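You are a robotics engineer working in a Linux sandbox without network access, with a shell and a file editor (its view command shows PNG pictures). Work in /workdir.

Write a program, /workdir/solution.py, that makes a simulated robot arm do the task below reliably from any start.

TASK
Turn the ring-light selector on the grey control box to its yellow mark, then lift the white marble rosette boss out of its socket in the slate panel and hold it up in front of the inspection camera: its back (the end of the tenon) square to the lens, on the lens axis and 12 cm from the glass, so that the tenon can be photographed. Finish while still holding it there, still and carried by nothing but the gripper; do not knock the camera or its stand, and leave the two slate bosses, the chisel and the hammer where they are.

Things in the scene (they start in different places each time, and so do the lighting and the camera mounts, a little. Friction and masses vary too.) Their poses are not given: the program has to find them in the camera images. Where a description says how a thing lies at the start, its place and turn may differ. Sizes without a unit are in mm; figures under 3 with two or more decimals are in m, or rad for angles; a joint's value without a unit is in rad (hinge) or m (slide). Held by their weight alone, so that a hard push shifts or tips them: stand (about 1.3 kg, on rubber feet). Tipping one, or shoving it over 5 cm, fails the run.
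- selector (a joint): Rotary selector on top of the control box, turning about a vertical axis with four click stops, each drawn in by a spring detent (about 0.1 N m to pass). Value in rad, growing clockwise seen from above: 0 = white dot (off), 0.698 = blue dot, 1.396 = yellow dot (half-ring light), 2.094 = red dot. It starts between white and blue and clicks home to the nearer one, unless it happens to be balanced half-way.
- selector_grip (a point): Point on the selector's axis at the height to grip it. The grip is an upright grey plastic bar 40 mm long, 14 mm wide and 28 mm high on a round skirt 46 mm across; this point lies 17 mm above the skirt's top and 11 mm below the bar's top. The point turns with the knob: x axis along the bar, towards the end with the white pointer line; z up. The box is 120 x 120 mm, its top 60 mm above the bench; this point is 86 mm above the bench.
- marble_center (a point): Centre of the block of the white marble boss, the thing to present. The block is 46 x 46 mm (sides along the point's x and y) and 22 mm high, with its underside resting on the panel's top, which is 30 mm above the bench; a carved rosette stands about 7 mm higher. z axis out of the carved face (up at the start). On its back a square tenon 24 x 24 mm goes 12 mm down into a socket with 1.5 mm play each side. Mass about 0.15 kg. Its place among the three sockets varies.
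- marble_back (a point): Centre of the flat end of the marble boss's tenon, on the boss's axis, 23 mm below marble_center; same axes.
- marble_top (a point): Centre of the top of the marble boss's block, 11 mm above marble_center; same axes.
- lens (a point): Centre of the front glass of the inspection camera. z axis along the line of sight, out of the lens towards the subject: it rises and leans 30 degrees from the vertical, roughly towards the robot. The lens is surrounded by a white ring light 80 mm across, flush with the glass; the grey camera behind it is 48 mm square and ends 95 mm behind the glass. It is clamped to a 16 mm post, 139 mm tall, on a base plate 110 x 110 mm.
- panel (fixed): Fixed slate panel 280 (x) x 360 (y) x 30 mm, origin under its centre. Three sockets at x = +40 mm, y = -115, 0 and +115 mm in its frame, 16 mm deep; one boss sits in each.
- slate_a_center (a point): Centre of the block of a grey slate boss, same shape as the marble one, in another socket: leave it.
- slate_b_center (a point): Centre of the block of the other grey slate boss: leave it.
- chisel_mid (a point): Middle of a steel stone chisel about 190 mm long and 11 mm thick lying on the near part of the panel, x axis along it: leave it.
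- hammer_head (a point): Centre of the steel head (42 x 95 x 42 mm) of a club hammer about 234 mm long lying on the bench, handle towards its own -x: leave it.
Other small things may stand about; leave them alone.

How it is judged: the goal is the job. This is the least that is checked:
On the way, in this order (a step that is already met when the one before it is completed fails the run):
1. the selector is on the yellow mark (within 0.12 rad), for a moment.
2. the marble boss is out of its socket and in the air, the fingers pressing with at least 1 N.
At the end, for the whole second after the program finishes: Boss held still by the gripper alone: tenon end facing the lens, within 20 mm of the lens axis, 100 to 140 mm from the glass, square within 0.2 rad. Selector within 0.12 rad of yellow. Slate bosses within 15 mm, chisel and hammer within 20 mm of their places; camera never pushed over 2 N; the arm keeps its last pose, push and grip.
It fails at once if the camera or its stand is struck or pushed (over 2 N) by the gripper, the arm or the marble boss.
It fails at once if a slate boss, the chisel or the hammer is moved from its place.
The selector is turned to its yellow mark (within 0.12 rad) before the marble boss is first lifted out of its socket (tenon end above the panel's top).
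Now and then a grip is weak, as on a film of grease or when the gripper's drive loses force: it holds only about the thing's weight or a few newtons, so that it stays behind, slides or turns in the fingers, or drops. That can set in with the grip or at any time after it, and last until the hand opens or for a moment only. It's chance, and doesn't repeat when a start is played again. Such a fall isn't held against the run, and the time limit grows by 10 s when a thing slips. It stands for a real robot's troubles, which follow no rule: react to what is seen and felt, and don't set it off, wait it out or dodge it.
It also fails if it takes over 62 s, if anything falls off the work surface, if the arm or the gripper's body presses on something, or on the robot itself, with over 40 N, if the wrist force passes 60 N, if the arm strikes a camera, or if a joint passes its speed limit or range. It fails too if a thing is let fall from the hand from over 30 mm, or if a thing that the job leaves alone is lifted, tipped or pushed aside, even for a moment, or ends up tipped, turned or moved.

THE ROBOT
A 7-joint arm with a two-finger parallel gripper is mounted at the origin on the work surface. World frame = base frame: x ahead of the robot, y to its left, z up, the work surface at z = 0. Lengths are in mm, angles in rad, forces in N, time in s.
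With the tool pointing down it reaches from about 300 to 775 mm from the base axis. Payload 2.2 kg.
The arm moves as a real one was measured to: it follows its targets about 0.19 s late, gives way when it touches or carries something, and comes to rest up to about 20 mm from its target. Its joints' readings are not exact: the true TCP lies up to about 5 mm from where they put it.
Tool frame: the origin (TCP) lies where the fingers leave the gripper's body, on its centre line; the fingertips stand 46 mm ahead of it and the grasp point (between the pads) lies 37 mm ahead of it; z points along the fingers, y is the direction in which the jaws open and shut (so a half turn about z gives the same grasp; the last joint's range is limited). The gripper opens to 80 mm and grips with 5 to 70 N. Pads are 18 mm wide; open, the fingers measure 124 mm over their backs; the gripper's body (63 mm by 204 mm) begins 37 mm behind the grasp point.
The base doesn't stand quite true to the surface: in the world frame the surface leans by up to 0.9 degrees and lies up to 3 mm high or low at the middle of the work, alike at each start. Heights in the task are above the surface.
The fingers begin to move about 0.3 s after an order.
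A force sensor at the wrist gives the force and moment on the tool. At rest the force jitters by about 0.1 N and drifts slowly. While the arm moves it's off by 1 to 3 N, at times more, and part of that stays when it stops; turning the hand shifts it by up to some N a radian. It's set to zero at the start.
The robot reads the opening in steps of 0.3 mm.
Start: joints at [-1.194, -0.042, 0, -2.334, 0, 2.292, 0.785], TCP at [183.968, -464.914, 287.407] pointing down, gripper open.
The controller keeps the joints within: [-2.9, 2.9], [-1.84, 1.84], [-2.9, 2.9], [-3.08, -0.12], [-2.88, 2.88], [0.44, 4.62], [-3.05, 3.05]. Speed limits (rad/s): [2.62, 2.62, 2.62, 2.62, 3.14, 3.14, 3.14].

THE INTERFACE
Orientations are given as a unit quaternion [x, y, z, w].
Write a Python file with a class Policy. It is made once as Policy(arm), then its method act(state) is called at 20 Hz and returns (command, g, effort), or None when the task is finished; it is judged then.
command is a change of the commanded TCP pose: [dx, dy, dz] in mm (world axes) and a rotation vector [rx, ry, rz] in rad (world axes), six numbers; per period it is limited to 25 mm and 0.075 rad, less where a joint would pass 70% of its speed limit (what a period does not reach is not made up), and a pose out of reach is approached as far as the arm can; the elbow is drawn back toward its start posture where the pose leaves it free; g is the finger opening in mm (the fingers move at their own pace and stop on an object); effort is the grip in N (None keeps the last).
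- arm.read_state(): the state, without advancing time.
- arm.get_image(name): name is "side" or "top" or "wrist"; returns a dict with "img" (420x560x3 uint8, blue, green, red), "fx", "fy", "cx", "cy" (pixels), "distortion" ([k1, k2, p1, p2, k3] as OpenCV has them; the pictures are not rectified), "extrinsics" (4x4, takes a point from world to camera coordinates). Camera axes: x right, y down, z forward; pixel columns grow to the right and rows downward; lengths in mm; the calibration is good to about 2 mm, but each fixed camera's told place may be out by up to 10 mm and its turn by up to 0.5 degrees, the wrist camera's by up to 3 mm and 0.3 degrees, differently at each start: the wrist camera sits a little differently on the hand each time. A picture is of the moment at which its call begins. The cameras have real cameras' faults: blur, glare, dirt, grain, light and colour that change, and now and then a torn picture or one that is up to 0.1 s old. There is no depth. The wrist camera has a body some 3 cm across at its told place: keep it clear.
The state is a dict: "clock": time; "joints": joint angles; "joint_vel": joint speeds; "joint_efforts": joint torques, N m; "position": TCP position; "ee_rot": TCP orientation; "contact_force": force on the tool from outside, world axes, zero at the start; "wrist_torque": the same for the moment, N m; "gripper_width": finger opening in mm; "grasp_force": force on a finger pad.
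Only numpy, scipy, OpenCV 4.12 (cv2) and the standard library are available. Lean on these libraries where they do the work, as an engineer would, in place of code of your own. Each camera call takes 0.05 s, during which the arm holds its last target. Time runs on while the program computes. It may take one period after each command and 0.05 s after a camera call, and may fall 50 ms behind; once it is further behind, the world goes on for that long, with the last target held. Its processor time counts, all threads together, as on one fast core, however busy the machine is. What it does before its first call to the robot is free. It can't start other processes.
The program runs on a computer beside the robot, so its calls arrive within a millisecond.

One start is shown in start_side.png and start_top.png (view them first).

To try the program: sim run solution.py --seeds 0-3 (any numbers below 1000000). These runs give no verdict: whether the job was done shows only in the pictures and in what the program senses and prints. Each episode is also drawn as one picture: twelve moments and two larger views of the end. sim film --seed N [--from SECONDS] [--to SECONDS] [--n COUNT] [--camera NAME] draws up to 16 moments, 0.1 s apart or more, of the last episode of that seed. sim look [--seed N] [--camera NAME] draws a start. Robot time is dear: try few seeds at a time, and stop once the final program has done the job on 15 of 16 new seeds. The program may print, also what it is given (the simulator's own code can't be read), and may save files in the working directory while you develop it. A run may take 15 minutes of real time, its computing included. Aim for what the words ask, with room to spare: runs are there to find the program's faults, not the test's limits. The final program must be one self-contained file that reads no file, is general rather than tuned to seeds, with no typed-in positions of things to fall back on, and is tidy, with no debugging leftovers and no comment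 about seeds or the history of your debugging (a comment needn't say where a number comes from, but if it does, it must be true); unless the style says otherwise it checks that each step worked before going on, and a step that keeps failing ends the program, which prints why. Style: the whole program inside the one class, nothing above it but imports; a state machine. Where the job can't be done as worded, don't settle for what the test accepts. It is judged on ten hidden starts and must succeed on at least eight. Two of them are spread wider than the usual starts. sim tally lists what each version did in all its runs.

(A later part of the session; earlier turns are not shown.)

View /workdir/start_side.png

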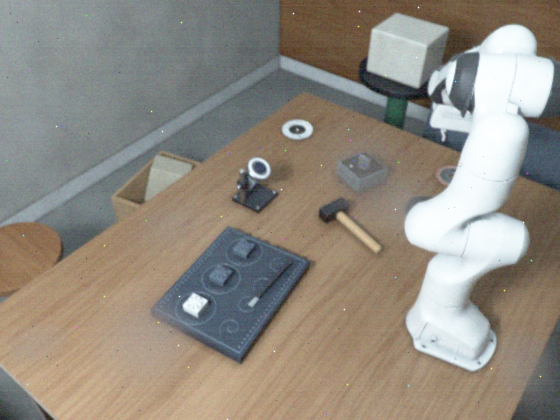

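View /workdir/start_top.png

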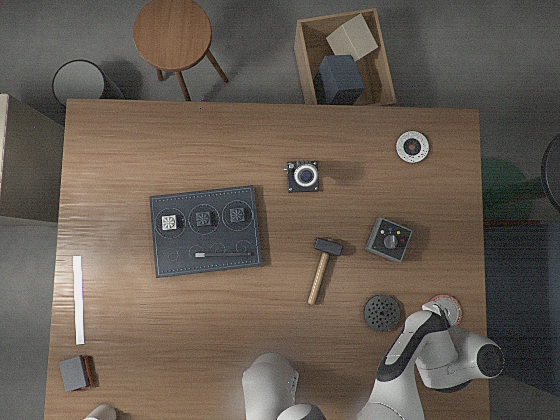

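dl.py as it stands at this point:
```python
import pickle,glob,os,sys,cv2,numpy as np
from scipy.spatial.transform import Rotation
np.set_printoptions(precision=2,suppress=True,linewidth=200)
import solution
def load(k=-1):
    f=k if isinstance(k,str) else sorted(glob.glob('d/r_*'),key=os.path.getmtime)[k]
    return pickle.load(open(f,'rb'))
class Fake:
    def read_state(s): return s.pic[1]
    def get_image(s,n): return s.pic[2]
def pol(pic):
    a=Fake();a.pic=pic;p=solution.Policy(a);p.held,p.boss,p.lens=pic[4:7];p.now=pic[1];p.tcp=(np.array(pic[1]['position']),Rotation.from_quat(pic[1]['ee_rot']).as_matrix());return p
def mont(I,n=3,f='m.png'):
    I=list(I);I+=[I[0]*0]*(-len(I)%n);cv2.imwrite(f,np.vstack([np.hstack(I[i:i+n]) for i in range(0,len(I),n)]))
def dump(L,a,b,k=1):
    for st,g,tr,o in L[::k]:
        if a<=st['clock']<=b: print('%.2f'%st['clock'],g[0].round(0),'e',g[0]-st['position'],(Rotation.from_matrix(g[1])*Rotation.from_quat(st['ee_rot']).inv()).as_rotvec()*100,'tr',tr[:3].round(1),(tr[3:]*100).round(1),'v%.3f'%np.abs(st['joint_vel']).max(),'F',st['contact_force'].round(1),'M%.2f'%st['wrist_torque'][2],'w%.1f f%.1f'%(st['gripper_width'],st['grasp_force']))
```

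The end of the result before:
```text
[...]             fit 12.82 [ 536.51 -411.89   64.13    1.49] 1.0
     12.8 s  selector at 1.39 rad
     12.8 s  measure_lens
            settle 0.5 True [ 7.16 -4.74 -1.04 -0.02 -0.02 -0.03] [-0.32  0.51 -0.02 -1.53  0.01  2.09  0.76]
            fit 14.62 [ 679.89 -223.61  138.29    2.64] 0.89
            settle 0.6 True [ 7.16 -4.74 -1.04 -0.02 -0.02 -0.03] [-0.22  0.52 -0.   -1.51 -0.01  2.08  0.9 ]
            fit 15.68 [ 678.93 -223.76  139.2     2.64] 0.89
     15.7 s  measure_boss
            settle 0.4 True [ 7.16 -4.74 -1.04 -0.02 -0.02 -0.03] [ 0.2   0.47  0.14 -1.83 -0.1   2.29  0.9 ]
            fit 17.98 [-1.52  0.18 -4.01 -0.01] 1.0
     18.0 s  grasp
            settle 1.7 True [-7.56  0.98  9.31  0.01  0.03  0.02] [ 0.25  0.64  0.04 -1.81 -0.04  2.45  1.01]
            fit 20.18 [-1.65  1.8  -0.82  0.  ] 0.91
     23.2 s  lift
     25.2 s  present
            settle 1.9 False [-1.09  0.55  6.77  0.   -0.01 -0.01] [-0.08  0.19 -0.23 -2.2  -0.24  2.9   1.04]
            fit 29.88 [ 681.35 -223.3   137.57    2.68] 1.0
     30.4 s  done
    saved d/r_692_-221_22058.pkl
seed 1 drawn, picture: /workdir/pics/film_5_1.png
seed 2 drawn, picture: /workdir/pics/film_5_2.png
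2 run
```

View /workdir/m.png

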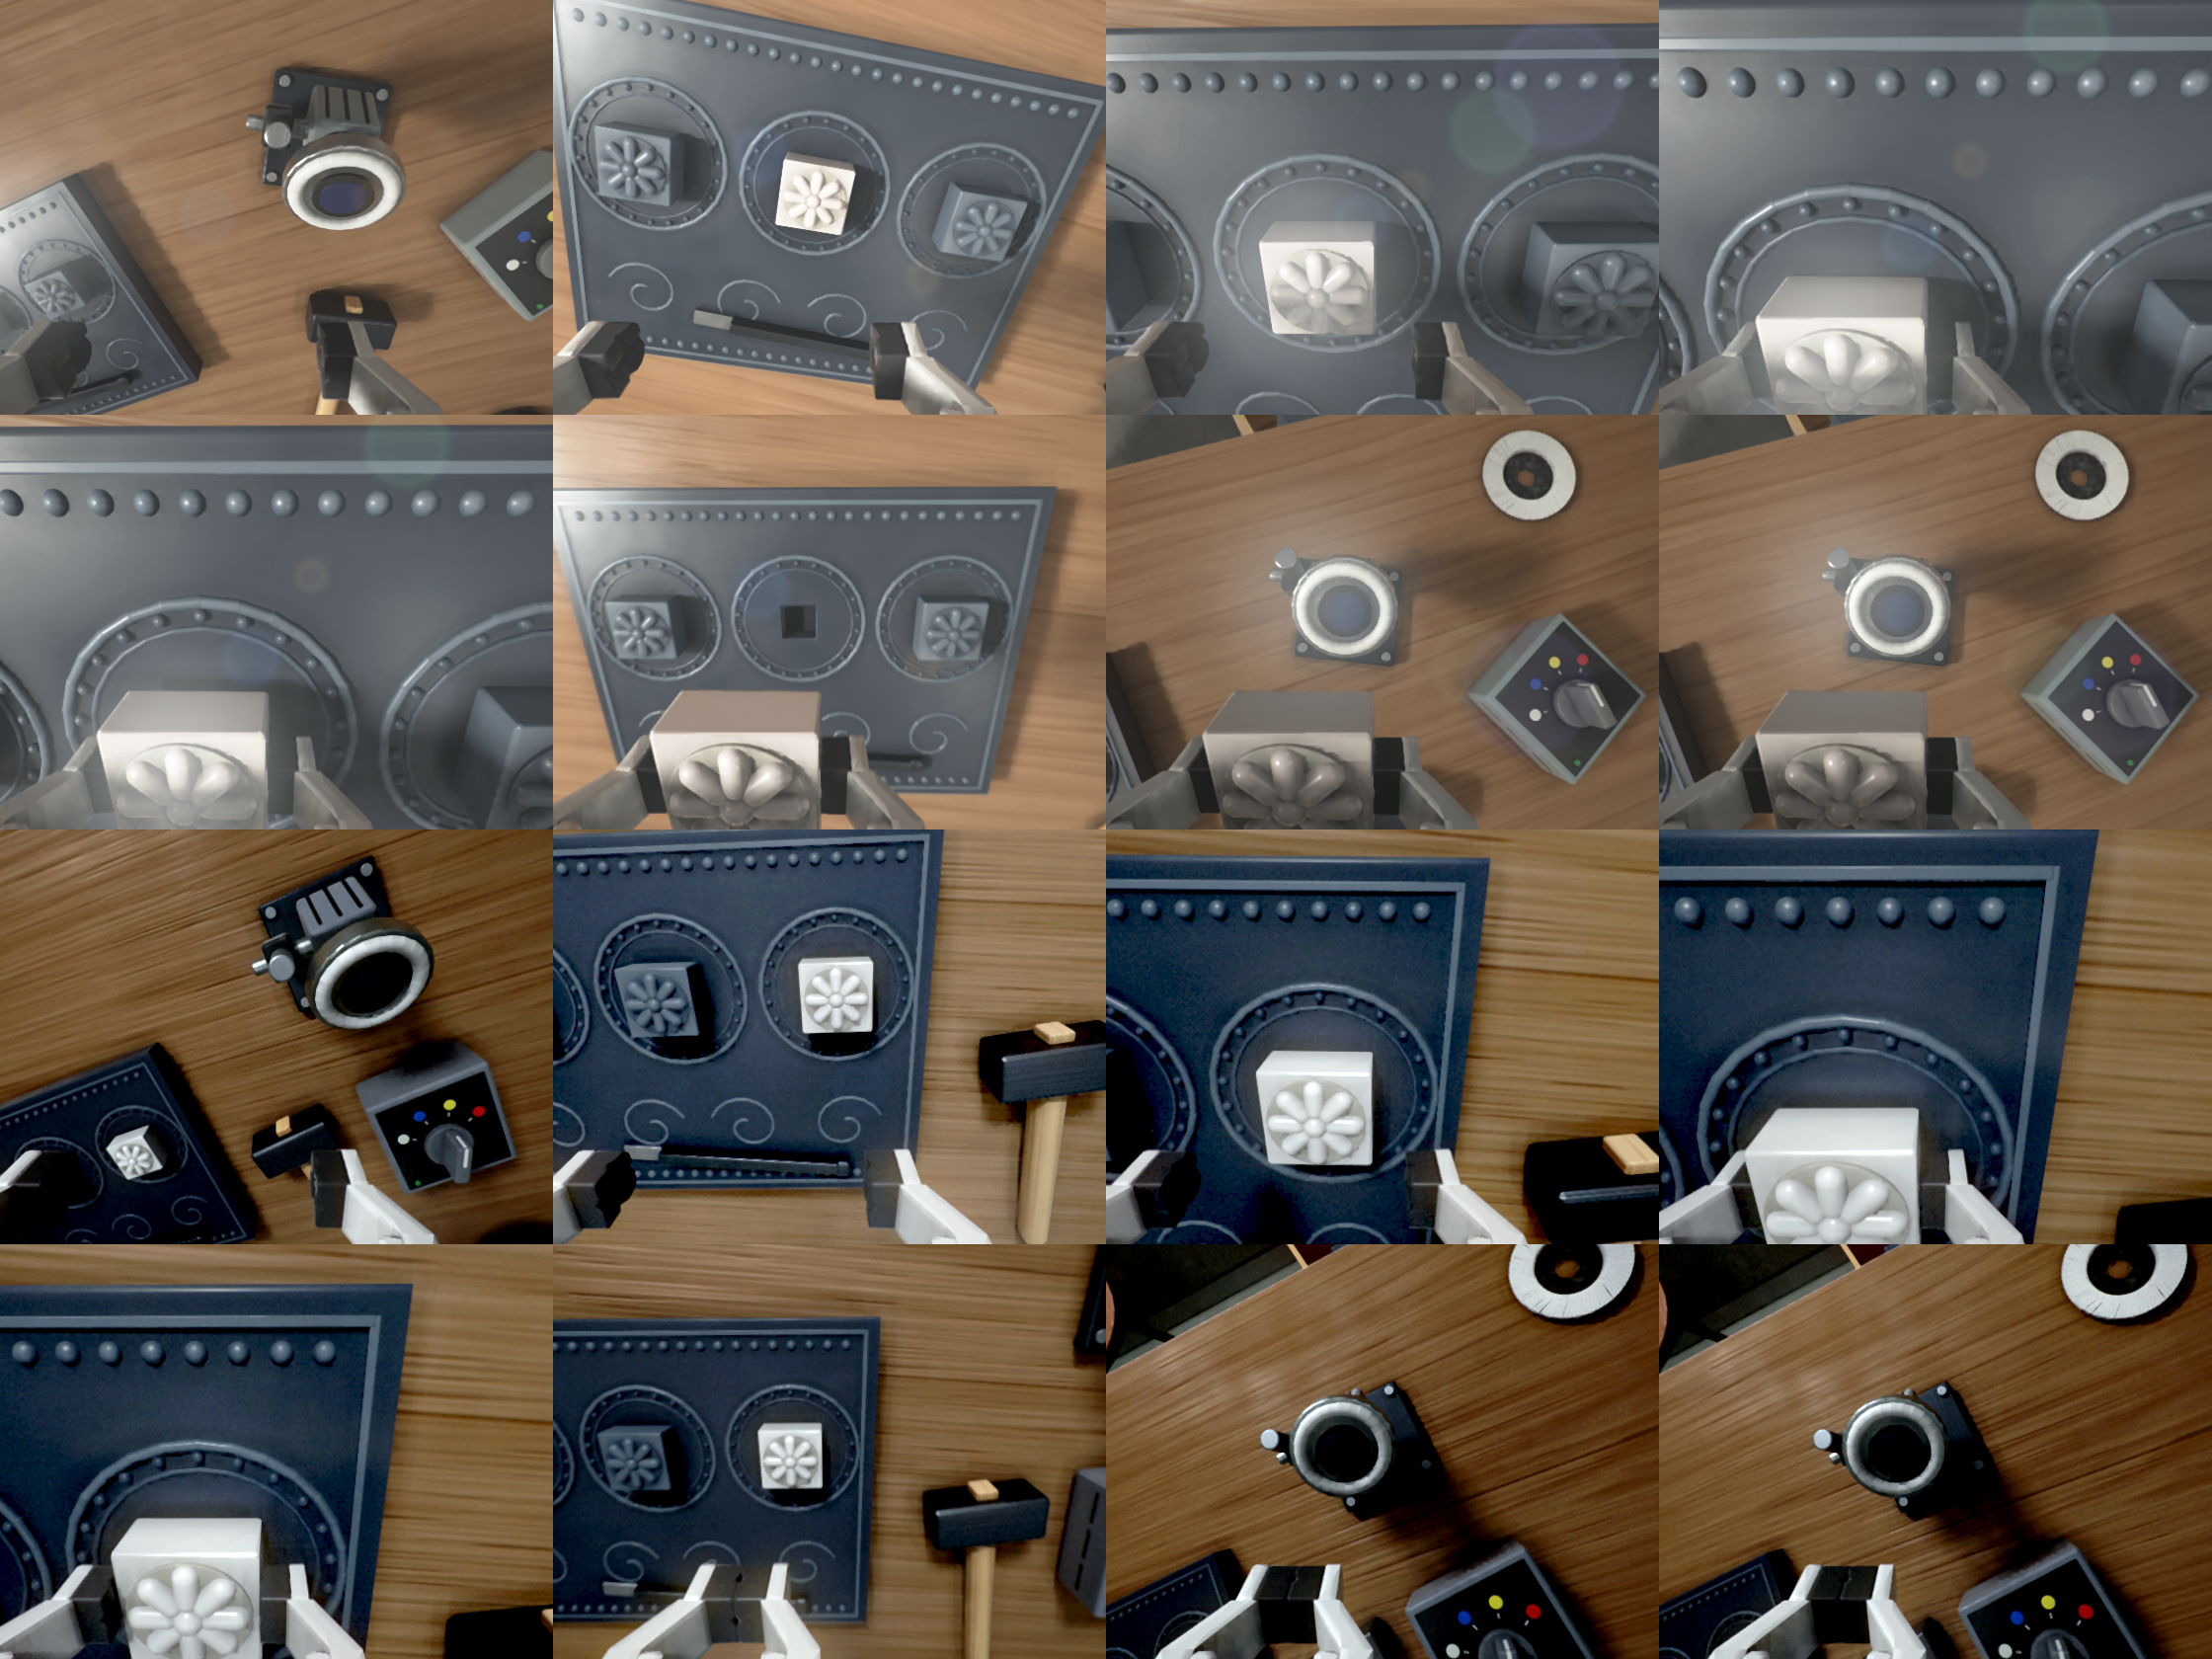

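```bash
cd /workdir; python3 -c "
from dl import *
L,P,M=load(-1);dump(L,17.5,22,2);print();dump(L,24,26.8,3);print()
L,P,M=load(-2);dump(L,18.3,25.2,2);dump(L,27.5,30.8,3)"
```

View /workdir/pics/film_5_2.png

```text
17.54 [550.  29. 121.] e [-1.72  0.52 -0.86] [ 0.27  0.1  -0.56] tr [-2.5 -1.5  9.5] [-1.4  1.7  2.4] v0.028 F [1.1 3.8 0.1] M0.06 w71.9 f0.0
17.69 [549.  30. 117.] e [-1.6   1.01 -5.07] [ 0.4  -0.05 -0.55] tr [-2.5 -1.5  9.5] [-1.4  1.7  2.4] v0.014 F [ 1.3  4.  -0.3] M0.06 w71.9 f0.0
17.79 [549.  30. 110.] e [ -1.73   1.18 -11.95] [ 0.47 -0.06 -0.58] tr [-2.5 -1.5  9.5] [-1.4  1.7  2.4] v0.018 F [ 1.3  3.9 -0.2] M0.07 w71.9 f0.0
17.89 [549.  30. 102.] e [ -1.67   1.38 -20.58] [ 0.55 -0.11 -0.62] tr [-2.5 -1.5  9.5] [-1.4  1.7  2.4] v0.024 F [1.5 4.1 0.4] M0.07 w71.9 f0.0
17.99 [549.  30.  92.] e [ -0.42   1.61 -28.27] [ 0.65 -0.48 -0.68] tr [-2.5 -1.5  9.5] [-1.4  1.7  2.4] v0.035 F [1.2 3.6 0.4] M0.06 w71.9 f0.0
18.09 [549.  30.  84.] e [  1.57   1.76 -31.86] [ 0.76 -1.33 -0.74] tr [-2.5 -1.5  9.5] [-1.4  1.7  2.4] v0.112 F [2.3 3.1 0.7] M0.06 w71.9 f0.0
18.19 [549.  30.  79.] e [  3.41   1.8  -30.04] [ 0.82 -2.08 -0.8 ] tr [-2.5 -1.5  9.5] [-1.4  1.7  2.4] v0.172 F [1.8 3.7 1.2] M0.06 w71.9 f0.0
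18.29 [549.  30.  77.] e [  4.93   1.77 -23.24] [ 0.82 -2.41 -0.84] tr [-2.5 -1.5  9.5] [-1.4  1.7  2.4] v0.187 F [ 1.5  3.6 -0.5] M0.04 w71.9 f0.0
18.39 [549.  30.  77.] e [  6.38   1.76 -15.22] [ 0.82 -2.63 -0.87] tr [-2.5 -1.5  9.5] [-1.4  1.7  2.4] v0.147 F [ 2.1  3.5 -0.5] M0.06 w71.9 f0.0
18.49 [549.  30.  77.] e [  7.42   1.83 -10.03] [ 0.84 -2.8  -0.87] tr [-2.5 -1.5  9.5] [-1.4  1.7  2.4] v0.071 F [ 0.6  3.9 -0.2] M0.07 w71.9 f0.0
18.59 [549.  30.  77.] e [ 7.75  1.89 -8.3 ] [ 0.88 -2.84 -0.89] tr [-2.5 -1.5  9.5] [-1.4  1.7  2.4] v0.013 F [ 1.2  3.7 -0.6] M0.06 w71.9 f0.0
18.69 [549.  30.  77.] e [ 7.63  1.93 -8.32] [ 0.93 -2.78 -0.9 ] tr [-1.3 -1.2  8.3] [-1.3  1.3  2.2] v0.011 F [ 1.9  3.4 -0.1] M0.06 w71.9 f0.0
18.79 [549.  30.  77.] e [ 7.53  1.9  -8.36] [ 0.97 -2.72 -0.93] tr [ 0.9 -0.7  5.7] [-1.   0.5  2. ] v0.016 F [ 1.2  3.4 -0.1] M0.06 w71.9 f0.0
18.89 [549.  30.  77.] e [ 6.78  1.77 -8.66] [ 0.95 -2.28 -0.95] tr [ 3.  -0.1  3.2] [-0.7 -0.2  1.7] v0.076 F [1.  3.2 0.5] M0.07 w71.9 f0.0
18.99 [549.  30.  77.] e [ 5.58  1.51 -8.41] [ 0.88 -1.51 -0.98] tr [4.8 0.4 0.6] [-0.5 -0.7  1.4] v0.111 F [1.2 3.6 0.1] M0.05 w71.9 f0.0
19.09 [549.  30.  77.] e [ 4.35  1.33 -6.86] [ 0.78 -0.8  -0.98] tr [ 6.2  0.8 -1.6] [-0.2 -1.   1.1] v0.111 F [ 1.2  3.2 -0. ] M0.07 w71.9 f0.0
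19.19 [549.  30.  77.] e [ 3.06  1.14 -4.37] [ 0.7  -0.28 -0.98] tr [ 7.2  1.1 -3.1] [-0.  -1.1  0.8] v0.090 F [0.9 3.4 0.1] M0.06 w71.9 f0.0
19.29 [549.  30.  77.] e [ 1.77  0.99 -1.62] [ 0.63  0.03 -0.97] tr [ 7.8  1.4 -3.8] [ 0.2 -1.2  0.5] v0.087 F [ 1.7  3.7 -0.7] M0.07 w71.9 f0.0
19.39 [549.  30.  77.] e [0.6  0.9  0.73] [ 0.51  0.17 -0.8 ] tr [ 8.1  1.7 -3.7] [ 0.4 -1.1  0.2] v0.068 F [ 1.7  3.  -0.3] M0.06 w71.9 f0.0
19.49 [549.  30.  77.] e [0.09 0.89 1.06] [ 0.35  0.22 -0.46] tr [ 8.1  1.8 -3.6] [ 0.4 -1.1  0.1] v0.038 F [-1.5  2.9  3.5] M-0.07 w71.9 f1.5
19.59 [549.  30.  77.] e [-0.04  0.92  0.97] [ 0.23  0.23 -0.19] tr [ 8.1  1.8 -3.6] [ 0.4 -1.1  0.1] v0.023 F [-1.2  2.5  2.7] M-0.04 w71.9 f1.4
19.69 [549.  30.  77.] e [-0.11  0.93  0.93] [ 0.16  0.24 -0.05] tr [ 8.1  1.8 -3.6] [ 0.4 -1.1  0.1] v0.011 F [-1.1  2.5  2.7] M-0.04 w71.9 f1.1
19.79 [549.  30.  77.] e [-0.34  0.98  0.87] [0.14 0.27 0.02] tr [ 8.1  1.8 -3.6] [ 0.4 -1.1  0.1] v0.020 F [ 1.  3. -0.] M0.05 w69.8 f0.0
19.89 [549.  30.  77.] e [-1.13  0.79  0.97] [0.12 0.36 0.02] tr [ 8.1  1.8 -3.6] [ 0.4 -1.1  0.1] v0.024 F [1.1 3.2 0.2] M0.06 w61.2 f0.1
19.99 [549.  30.  77.] e [-1.74  0.77  1.03] [0.1  0.42 0.05] tr [ 8.1  1.8 -3.6] [ 0.4 -1.1  0.1] v0.014 F [1.1 2.8 0.5] M0.06 w51.4 f0.2
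20.09 [549.  30.  77.] e [-2.08  1.64  1.08] [0.14 0.46 0.25] tr [ 8.1  1.8 -3.6] [ 0.4 -1.1  0.1] v0.009 F [0.8 3.6 0.6] M0.04 w45.9 f40.5
20.19 [549.  30.  77.] e [-2.08  1.55  1.08] [0.14 0.46 0.25] tr [ 8.1  1.8 -3.6] [ 0.4 -1.1  0.1] v0.001 F [0.7 2.8 0.4] M0.05 w45.9 f39.9
20.34 [549.  30.  79.] e [-2.14  1.26  3.47] [0.13 0.47 0.22] tr [ 8.1  1.8 -3.6] [ 0.4 -1.1  0.1] v0.007 F [1.  2.5 0.4] M0.06 w45.9 f14.8
20.44 [549.  30.  86.] e [-2.17  1.29  9.7 ] [0.13 0.47 0.23] tr [ 8.1  1.8 -3.6] [ 0.4 -1.1  0.1] v0.001 F [0.9 3.  0.4] M0.05 w45.9 f14.6
20.54 [549.  30.  93.] e [-2.27  1.28 17.36] [0.12 0.5  0.27] tr [ 8.1  1.8 -3.6] [ 0.4 -1.1  0.1] v0.006 F [ 0.9  2.9 -1. ] M0.06 w45.9 f14.6
20.64 [549.  30. 100.] e [-2.81  1.28 23.26] [0.09 0.6  0.32] tr [ 8.1  1.8 -3.6] [ 0.4 -1.1  0.1] v0.023 F [ 0.5  2.7 -1.5] M0.06 w45.9 f14.6
20.74 [549.  30. 102.] e [-4.36  1.19 24.09] [0.05 0.98 0.37] tr [ 8.1  1.8 -3.6] [ 0.4 -1.1  0.1] v0.038 F [ 0.3  2.7 -1.5] M0.06 w45.9 f14.6
20.84 [549.  30. 102.] e [-6.    1.07 20.68] [0.01 1.61 0.41] tr [ 8.1  1.8 -3.6] [ 0.4 -1.1  0.1] v0.074 F [ 0.8  2.5 -1.4] M0.06 w45.9 f14.6
20.94 [549.  30. 102.] e [-7.57  0.89 16.83] [-0.03  2.2   0.43] tr [ 8.1  1.8 -3.6] [ 0.4 -1.1  0.1] v0.062 F [ 0.9  2.9 -1.3] M0.07 w45.9 f14.6
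21.04 [549.  30. 102.] e [-8.36  0.77 14.47] [-0.04  2.46  0.46] tr [ 8.1  1.8 -3.6] [ 0.4 -1.1  0.1] v0.029 F [ 0.6  2.6 -0.8] M0.07 w45.9 f14.6
21.19 [549.  30. 105.] e [-8.61  0.68 16.82] [-0.04  2.55  0.47] tr [ 8.1  1.8 -3.6] [ 0.4 -1.1  0.1] v0.005 F [ 1.1  2.7 -1.1] M0.06 w45.9 f14.6
21.29 [549.  30. 114.] e [-8.63  0.66 25.83] [-0.04  2.55  0.48] tr [ 8.1  1.8 -3.6] [ 0.4 -1.1  0.1] v0.004 F [ 1.3  2.6 -1.3] M0.07 w45.9 f14.6
21.39 [549.  30. 128.] e [-8.7   0.67 39.16] [-0.03  2.51  0.51] tr [ 8.1  1.8 -3.6] [ 0.4 -1.1  0.1] v0.063 F [ 0.8  2.8 -1.7] M0.07 w45.9 f14.6
21.49 [549.  30. 147.] e [-9.14  0.43 52.98] [-0.    2.36  0.52] tr [ 8.1  1.8 -3.6] [ 0.4 -1.1  0.1] v0.172 F [ 0.7  2.8 -2.6] M0.08 w45.6 f14.6
21.59 [549.  30. 168.] e [-10.53   1.14  63.36] [0.15 2.32 0.64] tr [ 8.1  1.8 -3.6] [ 0.4 -1.1  0.1] v0.302 F [ 0.7  1.7 -0.9] M0.04 w33.4 f0.7
21.69 [549.  30. 189.] e [-12.52   1.67  67.95] [0.29 2.42 0.8 ] tr [ 8.1  1.8 -3.6] [ 0.4 -1.1  0.1] v0.420 F [1.5 3.7 0.3] M0.06 w13.2 f0.0
21.79 [549.  30. 210.] e [-13.98   0.86  67.35] [0.39 2.51 0.8 ] tr [ 8.1  1.8 -3.6] [ 0.4 -1.1  0.1] v0.483 F [1.4 4.  0.1] M0.07 w1.8 f0.0
21.89 [549.  30. 229.] e [-14.48   0.11  62.25] [0.49 2.6  0.79] tr [ 8.1  1.8 -3.6] [ 0.4 -1.1  0.1] v0.498 F [-0.1  2.3  0.3] M0.06 w0.3 f0.0
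21.99 [549.  30. 243.] e [-14.02  -0.17  53.41] [0.6  2.69 0.83] tr [ 8.1  1.8 -3.6] [ 0.4 -1.1  0.1] v0.466 F [0.8 3.2 0.8] M0.07 w0.3 f0.0

24.04 [ 587. -234.  297.] e [  5.15 -27.05   8.03] [ 1.5  -5.28 -2.97] tr [ 8.1  1.8 -3.6] [ 0.4 -1.1  0.1] v0.473 F [0.4 2.7 1.1] M0.00 w0.3 f0.0
24.19 [ 588. -240.  298.] e [  3.42 -16.92   6.81] [ 0.68 -3.43 -1.32] tr [ 8.1  1.8 -3.6] [ 0.4 -1.1  0.1] v0.310 F [-0.   1.5  2.1] M0.01 w0.3 f0.0
24.34 [ 588. -241.  298.] e [ 1.19 -7.21  5.96] [-0.14 -1.74  0.17] tr [ 8.1  1.8 -3.6] [ 0.4 -1.1  0.1] v0.158 F [0.3 0.5 1.3] M-0.01 w0.3 f0.0
24.49 [ 588. -241.  298.] e [-0.35 -3.83  5.92] [-0.44 -1.17  0.68] tr [ 8.1  1.8 -3.6] [ 0.4 -1.1  0.1] v0.078 F [0.4 2.1 0.9] M0.01 w0.3 f0.0
24.64 [ 588. -241.  298.] e [-1.32 -4.49  5.96] [-0.53 -0.95  0.59] tr [ 7.9  1.2 -2.7] [ 0.3 -1.2  0.2] v0.064 F [0.1 2.2 0.8] M0.03 w0.3 f0.0
24.79 [ 588. -241.  298.] e [-1.76 -5.1   5.74] [-0.62 -0.77  0.52] tr [ 7.2 -1.1 -0. ] [ 0.1 -1.6  0.5] v0.059 F [-0.1  2.4  1.2] M0.02 w0.3 f0.0
24.94 [ 588. -241.  298.] e [-1.95 -3.7   4.72] [-0.6  -0.47  0.61] tr [ 6.4 -3.   2.3] [-0.2 -1.9  0.7] v0.076 F [0.1 2.4 0.8] M0.03 w0.3 f0.0
25.09 [ 588. -241.  298.] e [-1.91 -0.81  3.18] [-0.37 -0.1   0.57] tr [ 5.5 -3.8  3.9] [-0.4 -2.   1. ] v0.075 F [0.5 2.1 1.6] M0.02 w0.3 f0.0
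25.24 [ 588. -241.  298.] e [-1.82  1.44  2.03] [-0.16  0.17  0.45] tr [ 4.7 -3.5  5. ] [-0.5 -1.9  1.2] v0.059 F [-0.2  2.   1.5] M0.01 w0.3 f0.0
25.39 [ 588. -241.  298.] e [-1.87  2.11  1.54] [-0.12  0.32  0.31] tr [ 3.8 -2.6  5.7] [-0.6 -1.8  1.4] v0.043 F [-0.6  2.2  1.2] M0.01 w0.3 f0.0
25.54 [ 588. -241.  298.] e [-2.1   1.57  1.51] [-0.21  0.38  0.18] tr [ 2.9 -1.8  6.4] [-0.6 -1.6  1.5] v0.037 F [-0.2  1.9  0.7] M0.03 w0.3 f0.0
25.69 [ 588. -241.  298.] e [-2.41  0.83  1.48] [-0.32  0.43  0.07] tr [ 1.9 -1.3  7.1] [-0.8 -1.4  1.5] v0.030 F [0.2 2.4 1. ] M0.03 w0.3 f0.0
25.84 [ 588. -241.  298.] e [-2.56  0.48  1.44] [-0.4   0.46  0.01] tr [ 0.7 -1.   7.7] [-0.9 -1.2  1.5] v0.024 F [0.1 2.3 1.1] M0.02 w0.3 f0.0
25.99 [ 588. -241.  298.] e [-2.55  0.54  1.05] [-0.42  0.54  0.01] tr [-0.4 -0.8  8.3] [-1.1 -1.   1.6] v0.020 F [-0.1  2.   1.4] M0.01 w0.3 f0.0
26.14 [ 588. -241.  298.] e [-2.49  0.9   0.11] [-0.16  0.6  -0.18] tr [-1.5 -0.5  8.5] [-1.2 -0.7  1.5] v0.035 F [-0.3  1.6  0.7] M0.01 w0.3 f0.0
26.39 [ 588. -241.  298.] e [-2.37  1.49 -1.09] [ 0.33  0.61 -0.54] tr [-1.9 -0.3  8.5] [-1.3 -0.7  1.5] v0.013 F [-0.2  2.   1. ] M0.01 w0.3 f0.0
26.54 [ 588. -241.  298.] e [-2.39  1.49 -1.18] [ 0.44  0.58 -0.67] tr [-1.9 -0.3  8.5] [-1.3 -0.7  1.5] v0.017 F [-0.2  2.1  0.8] M0.01 w0.3 f0.0
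26.69 [ 588. -241.  298.] e [-2.41  1.47 -1.22] [ 0.47  0.57 -0.76] tr [-1.9 -0.3  8.5] [-1.3 -0.7  1.5] v0.021 F [-0.4  2.   1.4] M0.00 w0.3 f0.0

18.32 [620. 190. 131.] e [  6.2  -10.08 -69.48] [  2.3    1.04 -12.95] tr [ 7.2 -4.7 -1. ] [-2.5 -1.8 -2.7] v0.346 F [0.6 1.9 3.2] M0.01 w79.9 f0.0
18.43 [622. 187. 120.] e [  4.56  -5.45 -59.58] [  2.6    1.45 -10.19] tr [ 7.2 -4.7 -1. ] [-2.5 -1.8 -2.7] v0.494 F [-0.   2.   3.2] M-0.00 w74.4 f0.0
18.52 [622. 187. 120.] e [  2.04   3.59 -29.33] [ 2.88  1.3  -4.93] tr [ 7.2 -4.7 -1. ] [-2.5 -1.8 -2.7] v0.545 F [ 1.   2.9 -3.3] M-0.00 w72.2 f0.0
18.62 [622. 187. 120.] e [ 1.75 10.55 -2.85] [ 3.12  0.67 -1.75] tr [ 7.2 -4.7 -1. ] [-2.5 -1.8 -2.7] v0.383 F [-0.3 -0.  -2. ] M-0.02 w71.9 f0.0
18.73 [622. 187. 120.] e [ 1.16 12.86  9.99] [ 3.19  0.3  -0.45] tr [ 7.2 -4.7 -1. ] [-2.5 -1.8 -2.7] v0.142 F [ 0.5  1.1 -1.7] M-0.00 w71.9 f0.0
18.82 [622. 187. 120.] e [-0.27 11.87 10.95] [3.09 0.48 0.03] tr [ 7.1 -3.   0.6] [-2.  -1.7 -2.7] v0.058 F [-0.4  1.2 -0.6] M-0.01 w71.9 f0.0
18.93 [622. 187. 120.] e [-2.73  9.46  8.18] [2.81 1.14 0.17] tr [6.5 0.1 3.3] [-1.2 -1.4 -2.6] v0.063 F [-0.1  1.2 -0.4] M0.00 w71.9 f0.0
19.02 [622. 187. 120.] e [-4.3   6.78  6.08] [2.3  1.53 0.39] tr [5.3 2.3 5.2] [-0.4 -1.  -2.5] v0.079 F [-0.5  1.  -0.6] M0.00 w71.9 f0.0
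19.12 [622. 187. 120.] e [-5.06  4.1   4.67] [1.7  1.71 0.73] tr [3.8 3.7 6.7] [ 0.1 -0.5 -2.3] v0.085 F [0.2 0.8 0.2] M-0.01 w71.9 f0.0
19.23 [622. 187. 120.] e [-5.12  1.77  3.76] [1.16 1.74 1.08] tr [2.3 4.4 7.9] [ 0.5  0.  -2. ] v0.076 F [0.  1.  0.4] M0.00 w71.9 f0.0
19.32 [622. 187. 120.] e [-4.88 -0.01  2.9 ] [0.72 1.73 1.39] tr [0.8 4.5 8.8] [ 0.8  0.6 -1.6] v0.061 F [-0.3  1.3  0.1] M-0.00 w71.9 f0.0
19.43 [622. 187. 120.] e [-4.85 -1.19  1.94] [0.36 1.76 1.65] tr [-0.7  4.3  9.5] [ 0.9  1.1 -1.2] v0.045 F [-0.2  1.  -0.7] M-0.00 w71.9 f0.0
19.52 [622. 187. 120.] e [-4.74 -1.73  1.06] [0.15 1.68 1.88] tr [-2.1  3.8  9.9] [ 0.9  1.6 -0.6] v0.035 F [-0.1  1.1 -0.1] M0.00 w71.9 f0.0
19.62 [622. 187. 120.] e [-4.27 -1.76  0.4 ] [0.11 1.35 2.06] tr [-3.4  3.2 10. ] [ 1.  2. -0.] v0.056 F [-0.5  0.8 -0.4] M-0.01 w71.9 f0.0
19.73 [622. 187. 120.] e [-3.63 -1.67 -0.16] [0.14 0.93 2.04] tr [-4.6  2.7 10. ] [1.  2.3 0.6] v0.056 F [-0.2  0.5  0.1] M-0.01 w71.9 f0.0
19.82 [622. 187. 120.] e [-3.03 -1.56 -0.54] [0.14 0.53 1.67] tr [-5.5  2.3  9.9] [1.1 2.5 1.1] v0.065 F [-0.   1.2  0. ] M-0.01 w71.9 f0.0
19.93 [622. 187. 120.] e [-2.56 -1.47 -0.74] [0.11 0.21 1.16] tr [-6.3  1.8  9.7] [1.1 2.6 1.5] v0.070 F [-0.4  1.4 -0.4] M-0.00 w71.9 f0.0
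20.02 [622. 187. 120.] e [-2.21 -1.42 -0.71] [ 0.06 -0.01  0.64] tr [-7.   1.4  9.5] [1.1 2.6 1.8] v0.061 F [-0.   1.2  0.1] M-0.00 w71.9 f0.0
20.12 [622. 187. 120.] e [-1.74 -1.36 -0.47] [-0.   -0.14  0.21] tr [-7.6  1.   9.3] [1.1 2.6 1.9] v0.047 F [-0.1  1.  -0.3] M-0.01 w71.9 f0.0
20.27 [622. 187. 118.] e [-0.69 -1.07 -1.72] [-0.05 -0.38 -0.19] tr [-7.6  1.   9.3] [1.1 2.6 1.9] v0.025 F [-0.1  1.3 -0.3] M-0.01 w71.9 f0.0
20.38 [622. 187. 113.] e [-0.28 -0.75 -6.52] [-0.06 -0.49 -0.28] tr [-7.6  1.   9.3] [1.1 2.6 1.9] v0.014 F [-0.   1.1 -0.5] M-0.00 w71.9 f0.0
20.48 [622. 188. 106.] e [  0.1   -0.33 -13.37] [-0.07 -0.65 -0.31] tr [-7.6  1.   9.3] [1.1 2.6 1.9] v0.024 F [0.4 1.3 0.3] M-0.01 w71.9 f0.0
20.57 [622. 188.  97.] e [  1.33   0.4  -20.63] [-0.02 -1.03 -0.31] tr [-7.6  1.   9.3] [1.1 2.6 1.9] v0.052 F [-0.2  1.2 -0.6] M-0.00 w71.9 f0.0
20.68 [621. 188.  88.] e [  3.59   1.39 -26.73] [ 0.13 -1.67 -0.31] tr [-7.6  1.   9.3] [1.1 2.6 1.9] v0.058 F [-0.1  1.7  0.4] M0.00 w71.9 f0.0
20.77 [621. 189.  81.] e [  5.87   2.09 -29.45] [ 0.3  -2.44 -0.32] tr [-7.6  1.   9.3] [1.1 2.6 1.9] v0.085 F [0.  1.5 0.4] M0.00 w71.9 f0.0
20.88 [621. 189.  76.] e [  7.26   2.13 -27.4 ] [ 0.32 -2.83 -0.35] tr [-7.6  1.   9.3] [1.1 2.6 1.9] v0.142 F [-0.3  0.8  0.4] M-0.01 w71.9 f0.0
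20.98 [621. 189.  74.] e [  8.54   1.85 -20.76] [ 0.27 -3.03 -0.4 ] tr [-7.6  1.   9.3] [1.1 2.6 1.9] v0.148 F [0.5 0.9 0.3] M0.02 w71.9 f0.0
21.07 [621. 189.  74.] e [  9.8    1.61 -13.23] [ 0.22 -3.2  -0.44] tr [-7.6  1.   9.3] [1.1 2.6 1.9] v0.113 F [0.2 1.7 0. ] M-0.00 w71.9 f0.0
21.18 [621. 189.  74.] e [10.65  1.5  -8.55] [ 0.18 -3.32 -0.46] tr [-7.6  1.   9.3] [1.1 2.6 1.9] v0.051 F [-0.8  1.2 -0.2] M-0.01 w71.9 f0.0
21.27 [621. 189.  74.] e [10.9   1.46 -7.19] [ 0.12 -3.36 -0.46] tr [-7.6  1.   9.3] [1.1 2.6 1.9] v0.009 F [-0.4  1.4 -0.2] M-0.01 w71.9 f0.0
21.38 [621. 189.  74.] e [10.79  1.34 -7.27] [ 0.04 -3.31 -0.45] tr [-5.9  1.2  8.2] [1.1 2.1 1.8] v0.010 F [-0.2  1.5 -0.1] M0.00 w71.9 f0.0
21.48 [621. 189.  74.] e [10.75  1.23 -7.3 ] [-0.03 -3.29 -0.45] tr [-2.7  1.6  6. ] [1.1 1.1 1.7] v0.016 F [-0.3  1.2  0. ] M-0.01 w71.9 f0.0
21.57 [621. 189.  74.] e [ 9.97  1.13 -7.63] [-0.11 -2.85 -0.44] tr [0.4 1.9 3.8] [1.1 0.2 1.5] v0.075 F [-0.8  0.8 -0.1] M-0.00 w71.9 f0.0
21.68 [621. 189.  74.] e [ 8.61  1.18 -7.56] [-0.2  -2.05 -0.43] tr [3.  2.2 1.5] [ 1.  -0.5  1.4] v0.107 F [-0.4  1.   0.6] M-0.01 w71.9 f0.0
21.77 [621. 189.  74.] e [ 7.12  1.3  -6.32] [-0.26 -1.26 -0.41] tr [ 5.3  2.6 -0.5] [ 1.  -0.9  1.3] v0.098 F [-0.6  0.8  0.3] M0.00 w71.9 f0.0
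21.88 [621. 189.  74.] e [ 5.28  1.31 -4.2 ] [-0.27 -0.63 -0.38] tr [ 7.  3. -2.] [ 0.9 -1.1  1.2] v0.083 F [ 0.3 -0.   0.7] M-0.00 w71.9 f0.0
21.98 [621. 189.  74.] e [ 3.3   1.13 -1.78] [-0.25 -0.19 -0.38] tr [ 8.2  3.4 -2.7] [ 0.8 -1.2  1. ] v0.087 F [-0.1  0.4  0.2] M-0.02 w71.9 f0.0
22.07 [621. 189.  77.] e [2.   0.86 1.85] [-0.17  0.01 -0.39] tr [ 8.5  3.5 -2.8] [ 0.8 -1.2  1. ] v0.041 F [0.2 0.7 0.5] M-0.01 w71.9 f0.1
22.18 [621. 189.  77.] e [0.73 0.47 1.84] [-0.12  0.24 -0.44] tr [ 8.5  3.5 -2.8] [ 0.8 -1.2  1. ] v0.035 F [-0.2  1.2  0.7] M-0.00 w71.9 f0.0
22.27 [621. 189.  77.] e [-0.65  0.08  1.59] [-0.12  0.48 -0.46] tr [ 8.5  3.5 -2.8] [ 0.8 -1.2  1. ] v0.045 F [-0.3  0.9  0.8] M-0.00 w71.9 f0.0
22.38 [621. 189.  77.] e [-1.57 -0.15  1.76] [-0.12  0.61 -0.46] tr [ 8.5  3.5 -2.8] [ 0.8 -1.2  1. ] v0.025 F [0.  0.7 0.1] M-0.00 w71.9 f0.0
22.48 [621. 189.  77.] e [-1.84 -0.21  1.9 ] [-0.1   0.64 -0.47] tr [ 8.5  3.5 -2.8] [ 0.8 -1.2  1. ] v0.006 F [-1.1  0.5  1. ] M-0.04 w71.9 f0.4
22.57 [621. 189.  77.] e [-1.85 -0.23  1.9 ] [-0.08  0.65 -0.48] tr [ 8.5  3.5 -2.8] [ 0.8 -1.2  1. ] v0.005 F [-0.8  0.5  0.2] M-0.02 w71.9 f0.2
22.68 [621. 189.  77.] e [-1.85 -0.22  1.9 ] [-0.07  0.65 -0.47] tr [ 8.5  3.5 -2.8] [ 0.8 -1.2  1. ] v0.005 F [-0.5  0.5  0.2] M-0.03 w71.9 f0.2
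22.77 [621. 189.  77.] e [-1.9  -0.19  1.91] [-0.05  0.66 -0.46] tr [ 8.5  3.5 -2.8] [ 0.8 -1.2  1. ] v0.005 F [-0.4  0.3  0.1] M0.00 w69.8 f0.0
22.88 [621. 189.  77.] e [-2.05 -0.12  2.  ] [-0.03  0.68 -0.44] tr [ 8.5  3.5 -2.8] [ 0.8 -1.2  1. ] v0.005 F [-0.5  1.  -0.1] M0.00 w61.2 f0.0
22.98 [621. 189.  77.] e [-2.17  0.01  2.09] [-0.02  0.69 -0.4 ] tr [ 8.5  3.5 -2.8] [ 0.8 -1.2  1. ] v0.003 F [-0.2  0.8  0.4] M-0.01 w51.4 f0.0
23.07 [621. 189.  77.] e [-2.24  0.01  2.12] [-0.02  0.69 -0.38] tr [ 8.5  3.5 -2.8] [ 0.8 -1.2  1. ] v0.005 F [-0.7  0.8  0.8] M-0.01 w45.9 f39.9
23.18 [621. 189.  77.] e [-2.24  0.01  2.12] [ 0.    0.7  -0.38] tr [ 8.5  3.5 -2.8] [ 0.8 -1.2  1. ] v0.004 F [-0.5  0.9  0.5] M-0.02 w45.9 f39.9
23.32 [621. 189.  79.] e [-2.24 -0.01  4.5 ] [ 0.02  0.7  -0.38] tr [ 8.5  3.5 -2.8] [ 0.8 -1.2  1. ] v0.003 F [-0.5  0.8  0.4] M-0.01 w45.9 f39.9
23.43 [621. 189.  86.] e [-2.26 -0.01 10.73] [ 0.02  0.71 -0.36] tr [ 8.5  3.5 -2.8] [ 0.8 -1.2  1. ] v0.004 F [-0.8  0.7  0.3] M-0.02 w45.9 f39.9
23.52 [621. 189.  93.] e [-2.36 -0.07 18.37] [-0.    0.73 -0.33] tr [ 8.5  3.5 -2.8] [ 0.8 -1.2  1. ] v0.006 F [-0.8  0.7 -1.2] M0.00 w45.9 f39.9
23.62 [621. 189. 100.] e [-3.05 -0.38 23.97] [-0.07  0.89 -0.32] tr [ 8.5  3.5 -2.8] [ 0.8 -1.2  1. ] v0.033 F [-0.3  1.2 -1.9] M-0.01 w45.9 f39.9
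23.73 [621. 189. 102.] e [-3.7  -0.86 25.23] [-0.15  1.01 -0.3 ] tr [ 8.5  3.5 -2.8] [ 0.8 -1.2  1. ] v0.015 F [-4.4  0.  -2.2] M0.01 w45.9 f39.9
23.82 [621. 189. 102.] e [-3.69 -1.35 23.76] [-0.14  0.96 -0.34] tr [ 8.5  3.5 -2.8] [ 0.8 -1.2  1. ] v0.055 F [-4.3 -0.8 -2.1] M0.03 w45.9 f39.9
23.93 [621. 189. 102.] e [-3.76 -1.39 21.62] [-0.08  0.83 -0.33] tr [ 8.5  3.5 -2.8] [ 0.8 -1.2  1. ] v0.050 F [-5.  -0.3 -2.5] M0.02 w45.9 f39.9
24.02 [621. 189. 102.] e [-3.84 -1.41 20.07] [-0.06  0.74 -0.31] tr [ 8.5  3.5 -2.8] [ 0.8 -1.2  1. ] v0.026 F [-5.1  0.2 -2.4] M0.02 w45.9 f39.9
24.18 [621. 189. 105.] e [-3.85 -1.43 22.64] [-0.06  0.7  -0.29] tr [ 8.5  3.5 -2.8] [ 0.8 -1.2  1. ] v0.002 F [-4.2  0.  -2.1] M0.00 w45.9 f39.9
24.27 [621. 189. 114.] e [-3.85 -1.43 31.66] [-0.06  0.7  -0.29] tr [ 8.5  3.5 -2.8] [ 0.8 -1.2  1. ] v0.003 F [-4.3  0.1 -2.3] M0.02 w45.9 f39.9
24.38 [621. 189. 128.] e [-3.93 -1.45 44.87] [-0.04  0.67 -0.28] tr [ 8.5  3.5 -2.8] [ 0.8 -1.2  1. ] v0.057 F [-4.5 -0.2 -3.1] M0.02 w45.9 f39.9
24.48 [621. 189. 147.] e [-4.37 -1.63 58.51] [ 0.01  0.58 -0.28] tr [ 8.5  3.5 -2.8] [ 0.8 -1.2  1. ] v0.128 F [-0.8  0.3 -2.8] M0.01 w45.9 f39.9
24.57 [621. 189. 168.] e [-8.13 -2.4  67.02] [-0.31  1.91 -0.25] tr [ 8.5  3.5 -2.8] [ 0.8 -1.2  1. ] v0.260 F [ 0.2  0.5 -3. ] M-0.01 w45.9 f39.9
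24.68 [621. 189. 189.] e [-11.03  -2.76  70.41] [-0.37  2.54 -0.19] tr [ 8.5  3.5 -2.8] [ 0.8 -1.2  1. ] v0.355 F [ 0.1  0.4 -3.2] M-0.00 w45.9 f39.9
24.77 [621. 189. 210.] e [-12.78  -3.03  69.17] [-0.35  2.8  -0.13] tr [ 8.5  3.5 -2.8] [ 0.8 -1.2  1. ] v0.406 F [ 0.9  1.5 -2.5] M-0.01 w45.9 f39.9
24.88 [621. 189. 229.] e [-13.49  -3.12  63.83] [-0.29  2.92 -0.06] tr [ 8.5  3.5 -2.8] [ 0.8 -1.2  1. ] v0.414 F [ 0.2  1.8 -1.4] M-0.01 w45.9 f39.9
24.98 [621. 189. 243.] e [-13.32  -3.06  54.98] [-0.22  2.99 -0.01] tr [ 8.5  3.5 -2.8] [ 0.8 -1.2  1. ] v0.395 F [-0.5  2.4 -1.8] M-0.00 w45.9 f39.9
25.07 [621. 189. 252.] e [-12.61  -2.9   43.27] [-0.17  3.04  0.03] tr [ 8.5  3.5 -2.8] [ 0.8 -1.2  1. ] v0.344 F [-0.4  0.7 -1.5] M0.00 w45.9 f39.9
25.18 [621. 189. 255.] e [-11.71  -2.71  29.51] [-0.14  3.08  0.07] tr [ 8.5  3.5 -2.8] [ 0.8 -1.2  1. ] v0.262 F [ 0.1  1.4 -1.4] M-0.00 w45.9 f39.9
27.62 [ 602. -170.  296.] e [-14.34 -25.64  14.85] [-1.46 -4.3  -3.21] tr [ 8.5  3.5 -2.8] [ 0.8 -1.2  1. ] v0.233 F [ 0.   0.2 -2. ] M-0.04 w45.9 f39.9
27.77 [ 602. -178.  297.] e [-12.99 -18.33  13.22] [-1.39 -3.03 -1.94] tr [ 8.5  3.5 -2.8] [ 0.8 -1.2  1. ] v0.167 F [-0.1  0.3 -1.6] M-0.03 w45.9 f39.9
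27.93 [ 602. -181.  297.] e [-11.66 -10.06  11.52] [-1.25 -1.71 -0.72] tr [ 8.5  3.5 -2.8] [ 0.8 -1.2  1. ] v0.102 F [-0.4  0.9 -2. ] M-0.06 w45.9 f39.9
28.07 [ 602. -181.  297.] e [-10.73  -4.01  10.44] [-1.14 -0.81  0.1 ] tr [ 8.5  3.5 -2.8] [ 0.8 -1.2  1. ] v0.039 F [-0.3  0.7 -1. ] M-0.04 w45.9 f39.9
28.23 [ 602. -181.  297.] e [-10.5   -2.63  10.19] [-1.11 -0.59  0.29] tr [ 8.5  3.5 -2.8] [ 0.8 -1.2  1. ] v0.005 F [-0.   0.9 -0.9] M-0.03 w45.9 f39.9
28.38 [ 602. -181.  297.] e [-10.65  -3.08  10.23] [-1.15 -0.57  0.22] tr [5.3 2.6 0.3] [ 0.4 -1.4  1.1] v0.024 F [ 0.   1.1 -1. ] M-0.02 w45.9 f39.9
28.52 [ 602. -181.  297.] e [-10.69  -2.91  10.17] [-1.06 -0.49  0.09] tr [0.5 1.2 4.9] [-0.1 -1.6  1.1] v0.046 F [ 0.   0.9 -1.3] M0.00 w45.9 f39.9
28.68 [ 602. -181.  297.] e [-9.24 -0.92  8.83] [-0.43 -0.39 -0.25] tr [-4.   0.5  9.1] [-0.4 -1.8  1.1] v0.083 F [ 0.8  0.6 -1.3] M-0.01 w45.9 f39.9
28.82 [ 602. -181.  297.] e [-5.69  1.12  4.9 ] [ 0.14 -0.2  -0.56] tr [-7.1  0.7 12. ] [-0.4 -2.   0.9] v0.118 F [ 0.2  0.8 -1.3] M-0.03 w45.9 f39.9
28.98 [ 602. -181.  297.] e [-1.62  2.01  0.13] [ 0.49  0.14 -0.82] tr [-8.4  1.5 12.8] [-0.2 -2.   0.5] v0.112 F [ 0.3  1.1 -1.4] M-0.03 w45.9 f39.9
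29.12 [ 602. -181.  297.] e [ 1.61  1.7  -2.81] [ 0.6   0.31 -1.07] tr [-8.1  2.4 11.9] [ 0.1 -1.8  0.1] v0.065 F [-0.2  0.4 -1.4] M-0.03 w45.9 f39.9
29.27 [ 602. -181.  297.] e [ 3.11  0.56 -3.15] [ 0.49  0.28 -1.17] tr [-6.9  2.8 10.4] [ 0.3 -1.7 -0.5] v0.042 F [-0.4  0.6 -1.7] M-0.03 w45.9 f39.9
29.43 [ 602. -181.  297.] e [ 3.31 -0.75 -2.23] [ 0.22  0.25 -0.89] tr [-5.4  2.7  9.3] [ 0.4 -1.6 -0.9] v0.059 F [-0.   0.7 -1.3] M-0.02 w45.9 f39.9
29.57 [ 602. -181.  297.] e [ 3.18 -1.61 -1.95] [-0.03  0.35 -0.53] tr [-4.   2.1  8.4] [ 0.5 -1.4 -1.2] v0.047 F [-0.3  0.7 -1.3] M-0.03 w45.9 f39.9
29.73 [ 602. -181.  297.] e [ 3.16 -1.75 -1.8 ] [-0.19  0.43 -0.24] tr [-2.5  1.3  7.5] [ 0.4 -1.3 -1.3] v0.030 F [-0.6  1.  -0.9] M-0.03 w45.9 f39.9
29.88 [ 602. -181.  297.] e [ 3.28 -1.45 -1.69] [-0.25  0.46 -0.07] tr [-1.1  0.6  6.8] [ 0.3 -1.1 -1.4] v0.031 F [-0.7  0.3 -1.2] M-0.03 w45.9 f39.9
30.12 [ 602. -181.  297.] e [ 3.44 -0.99 -1.55] [-0.26  0.45  0.  ] tr [-1.1  0.6  6.8] [ 0.3 -1.1 -1.4] v0.017 F [-0.5  0.5 -1.4] M-0.02 w45.9 f39.9
30.27 [ 602. -181.  297.] e [ 3.45 -1.01 -1.45] [-0.26  0.44 -0.01] tr [-1.1  0.6  6.8] [ 0.3 -1.1 -1.4] v0.023 F [-0.5  0.5 -1.2] M-0.01 w45.9 f39.9
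```

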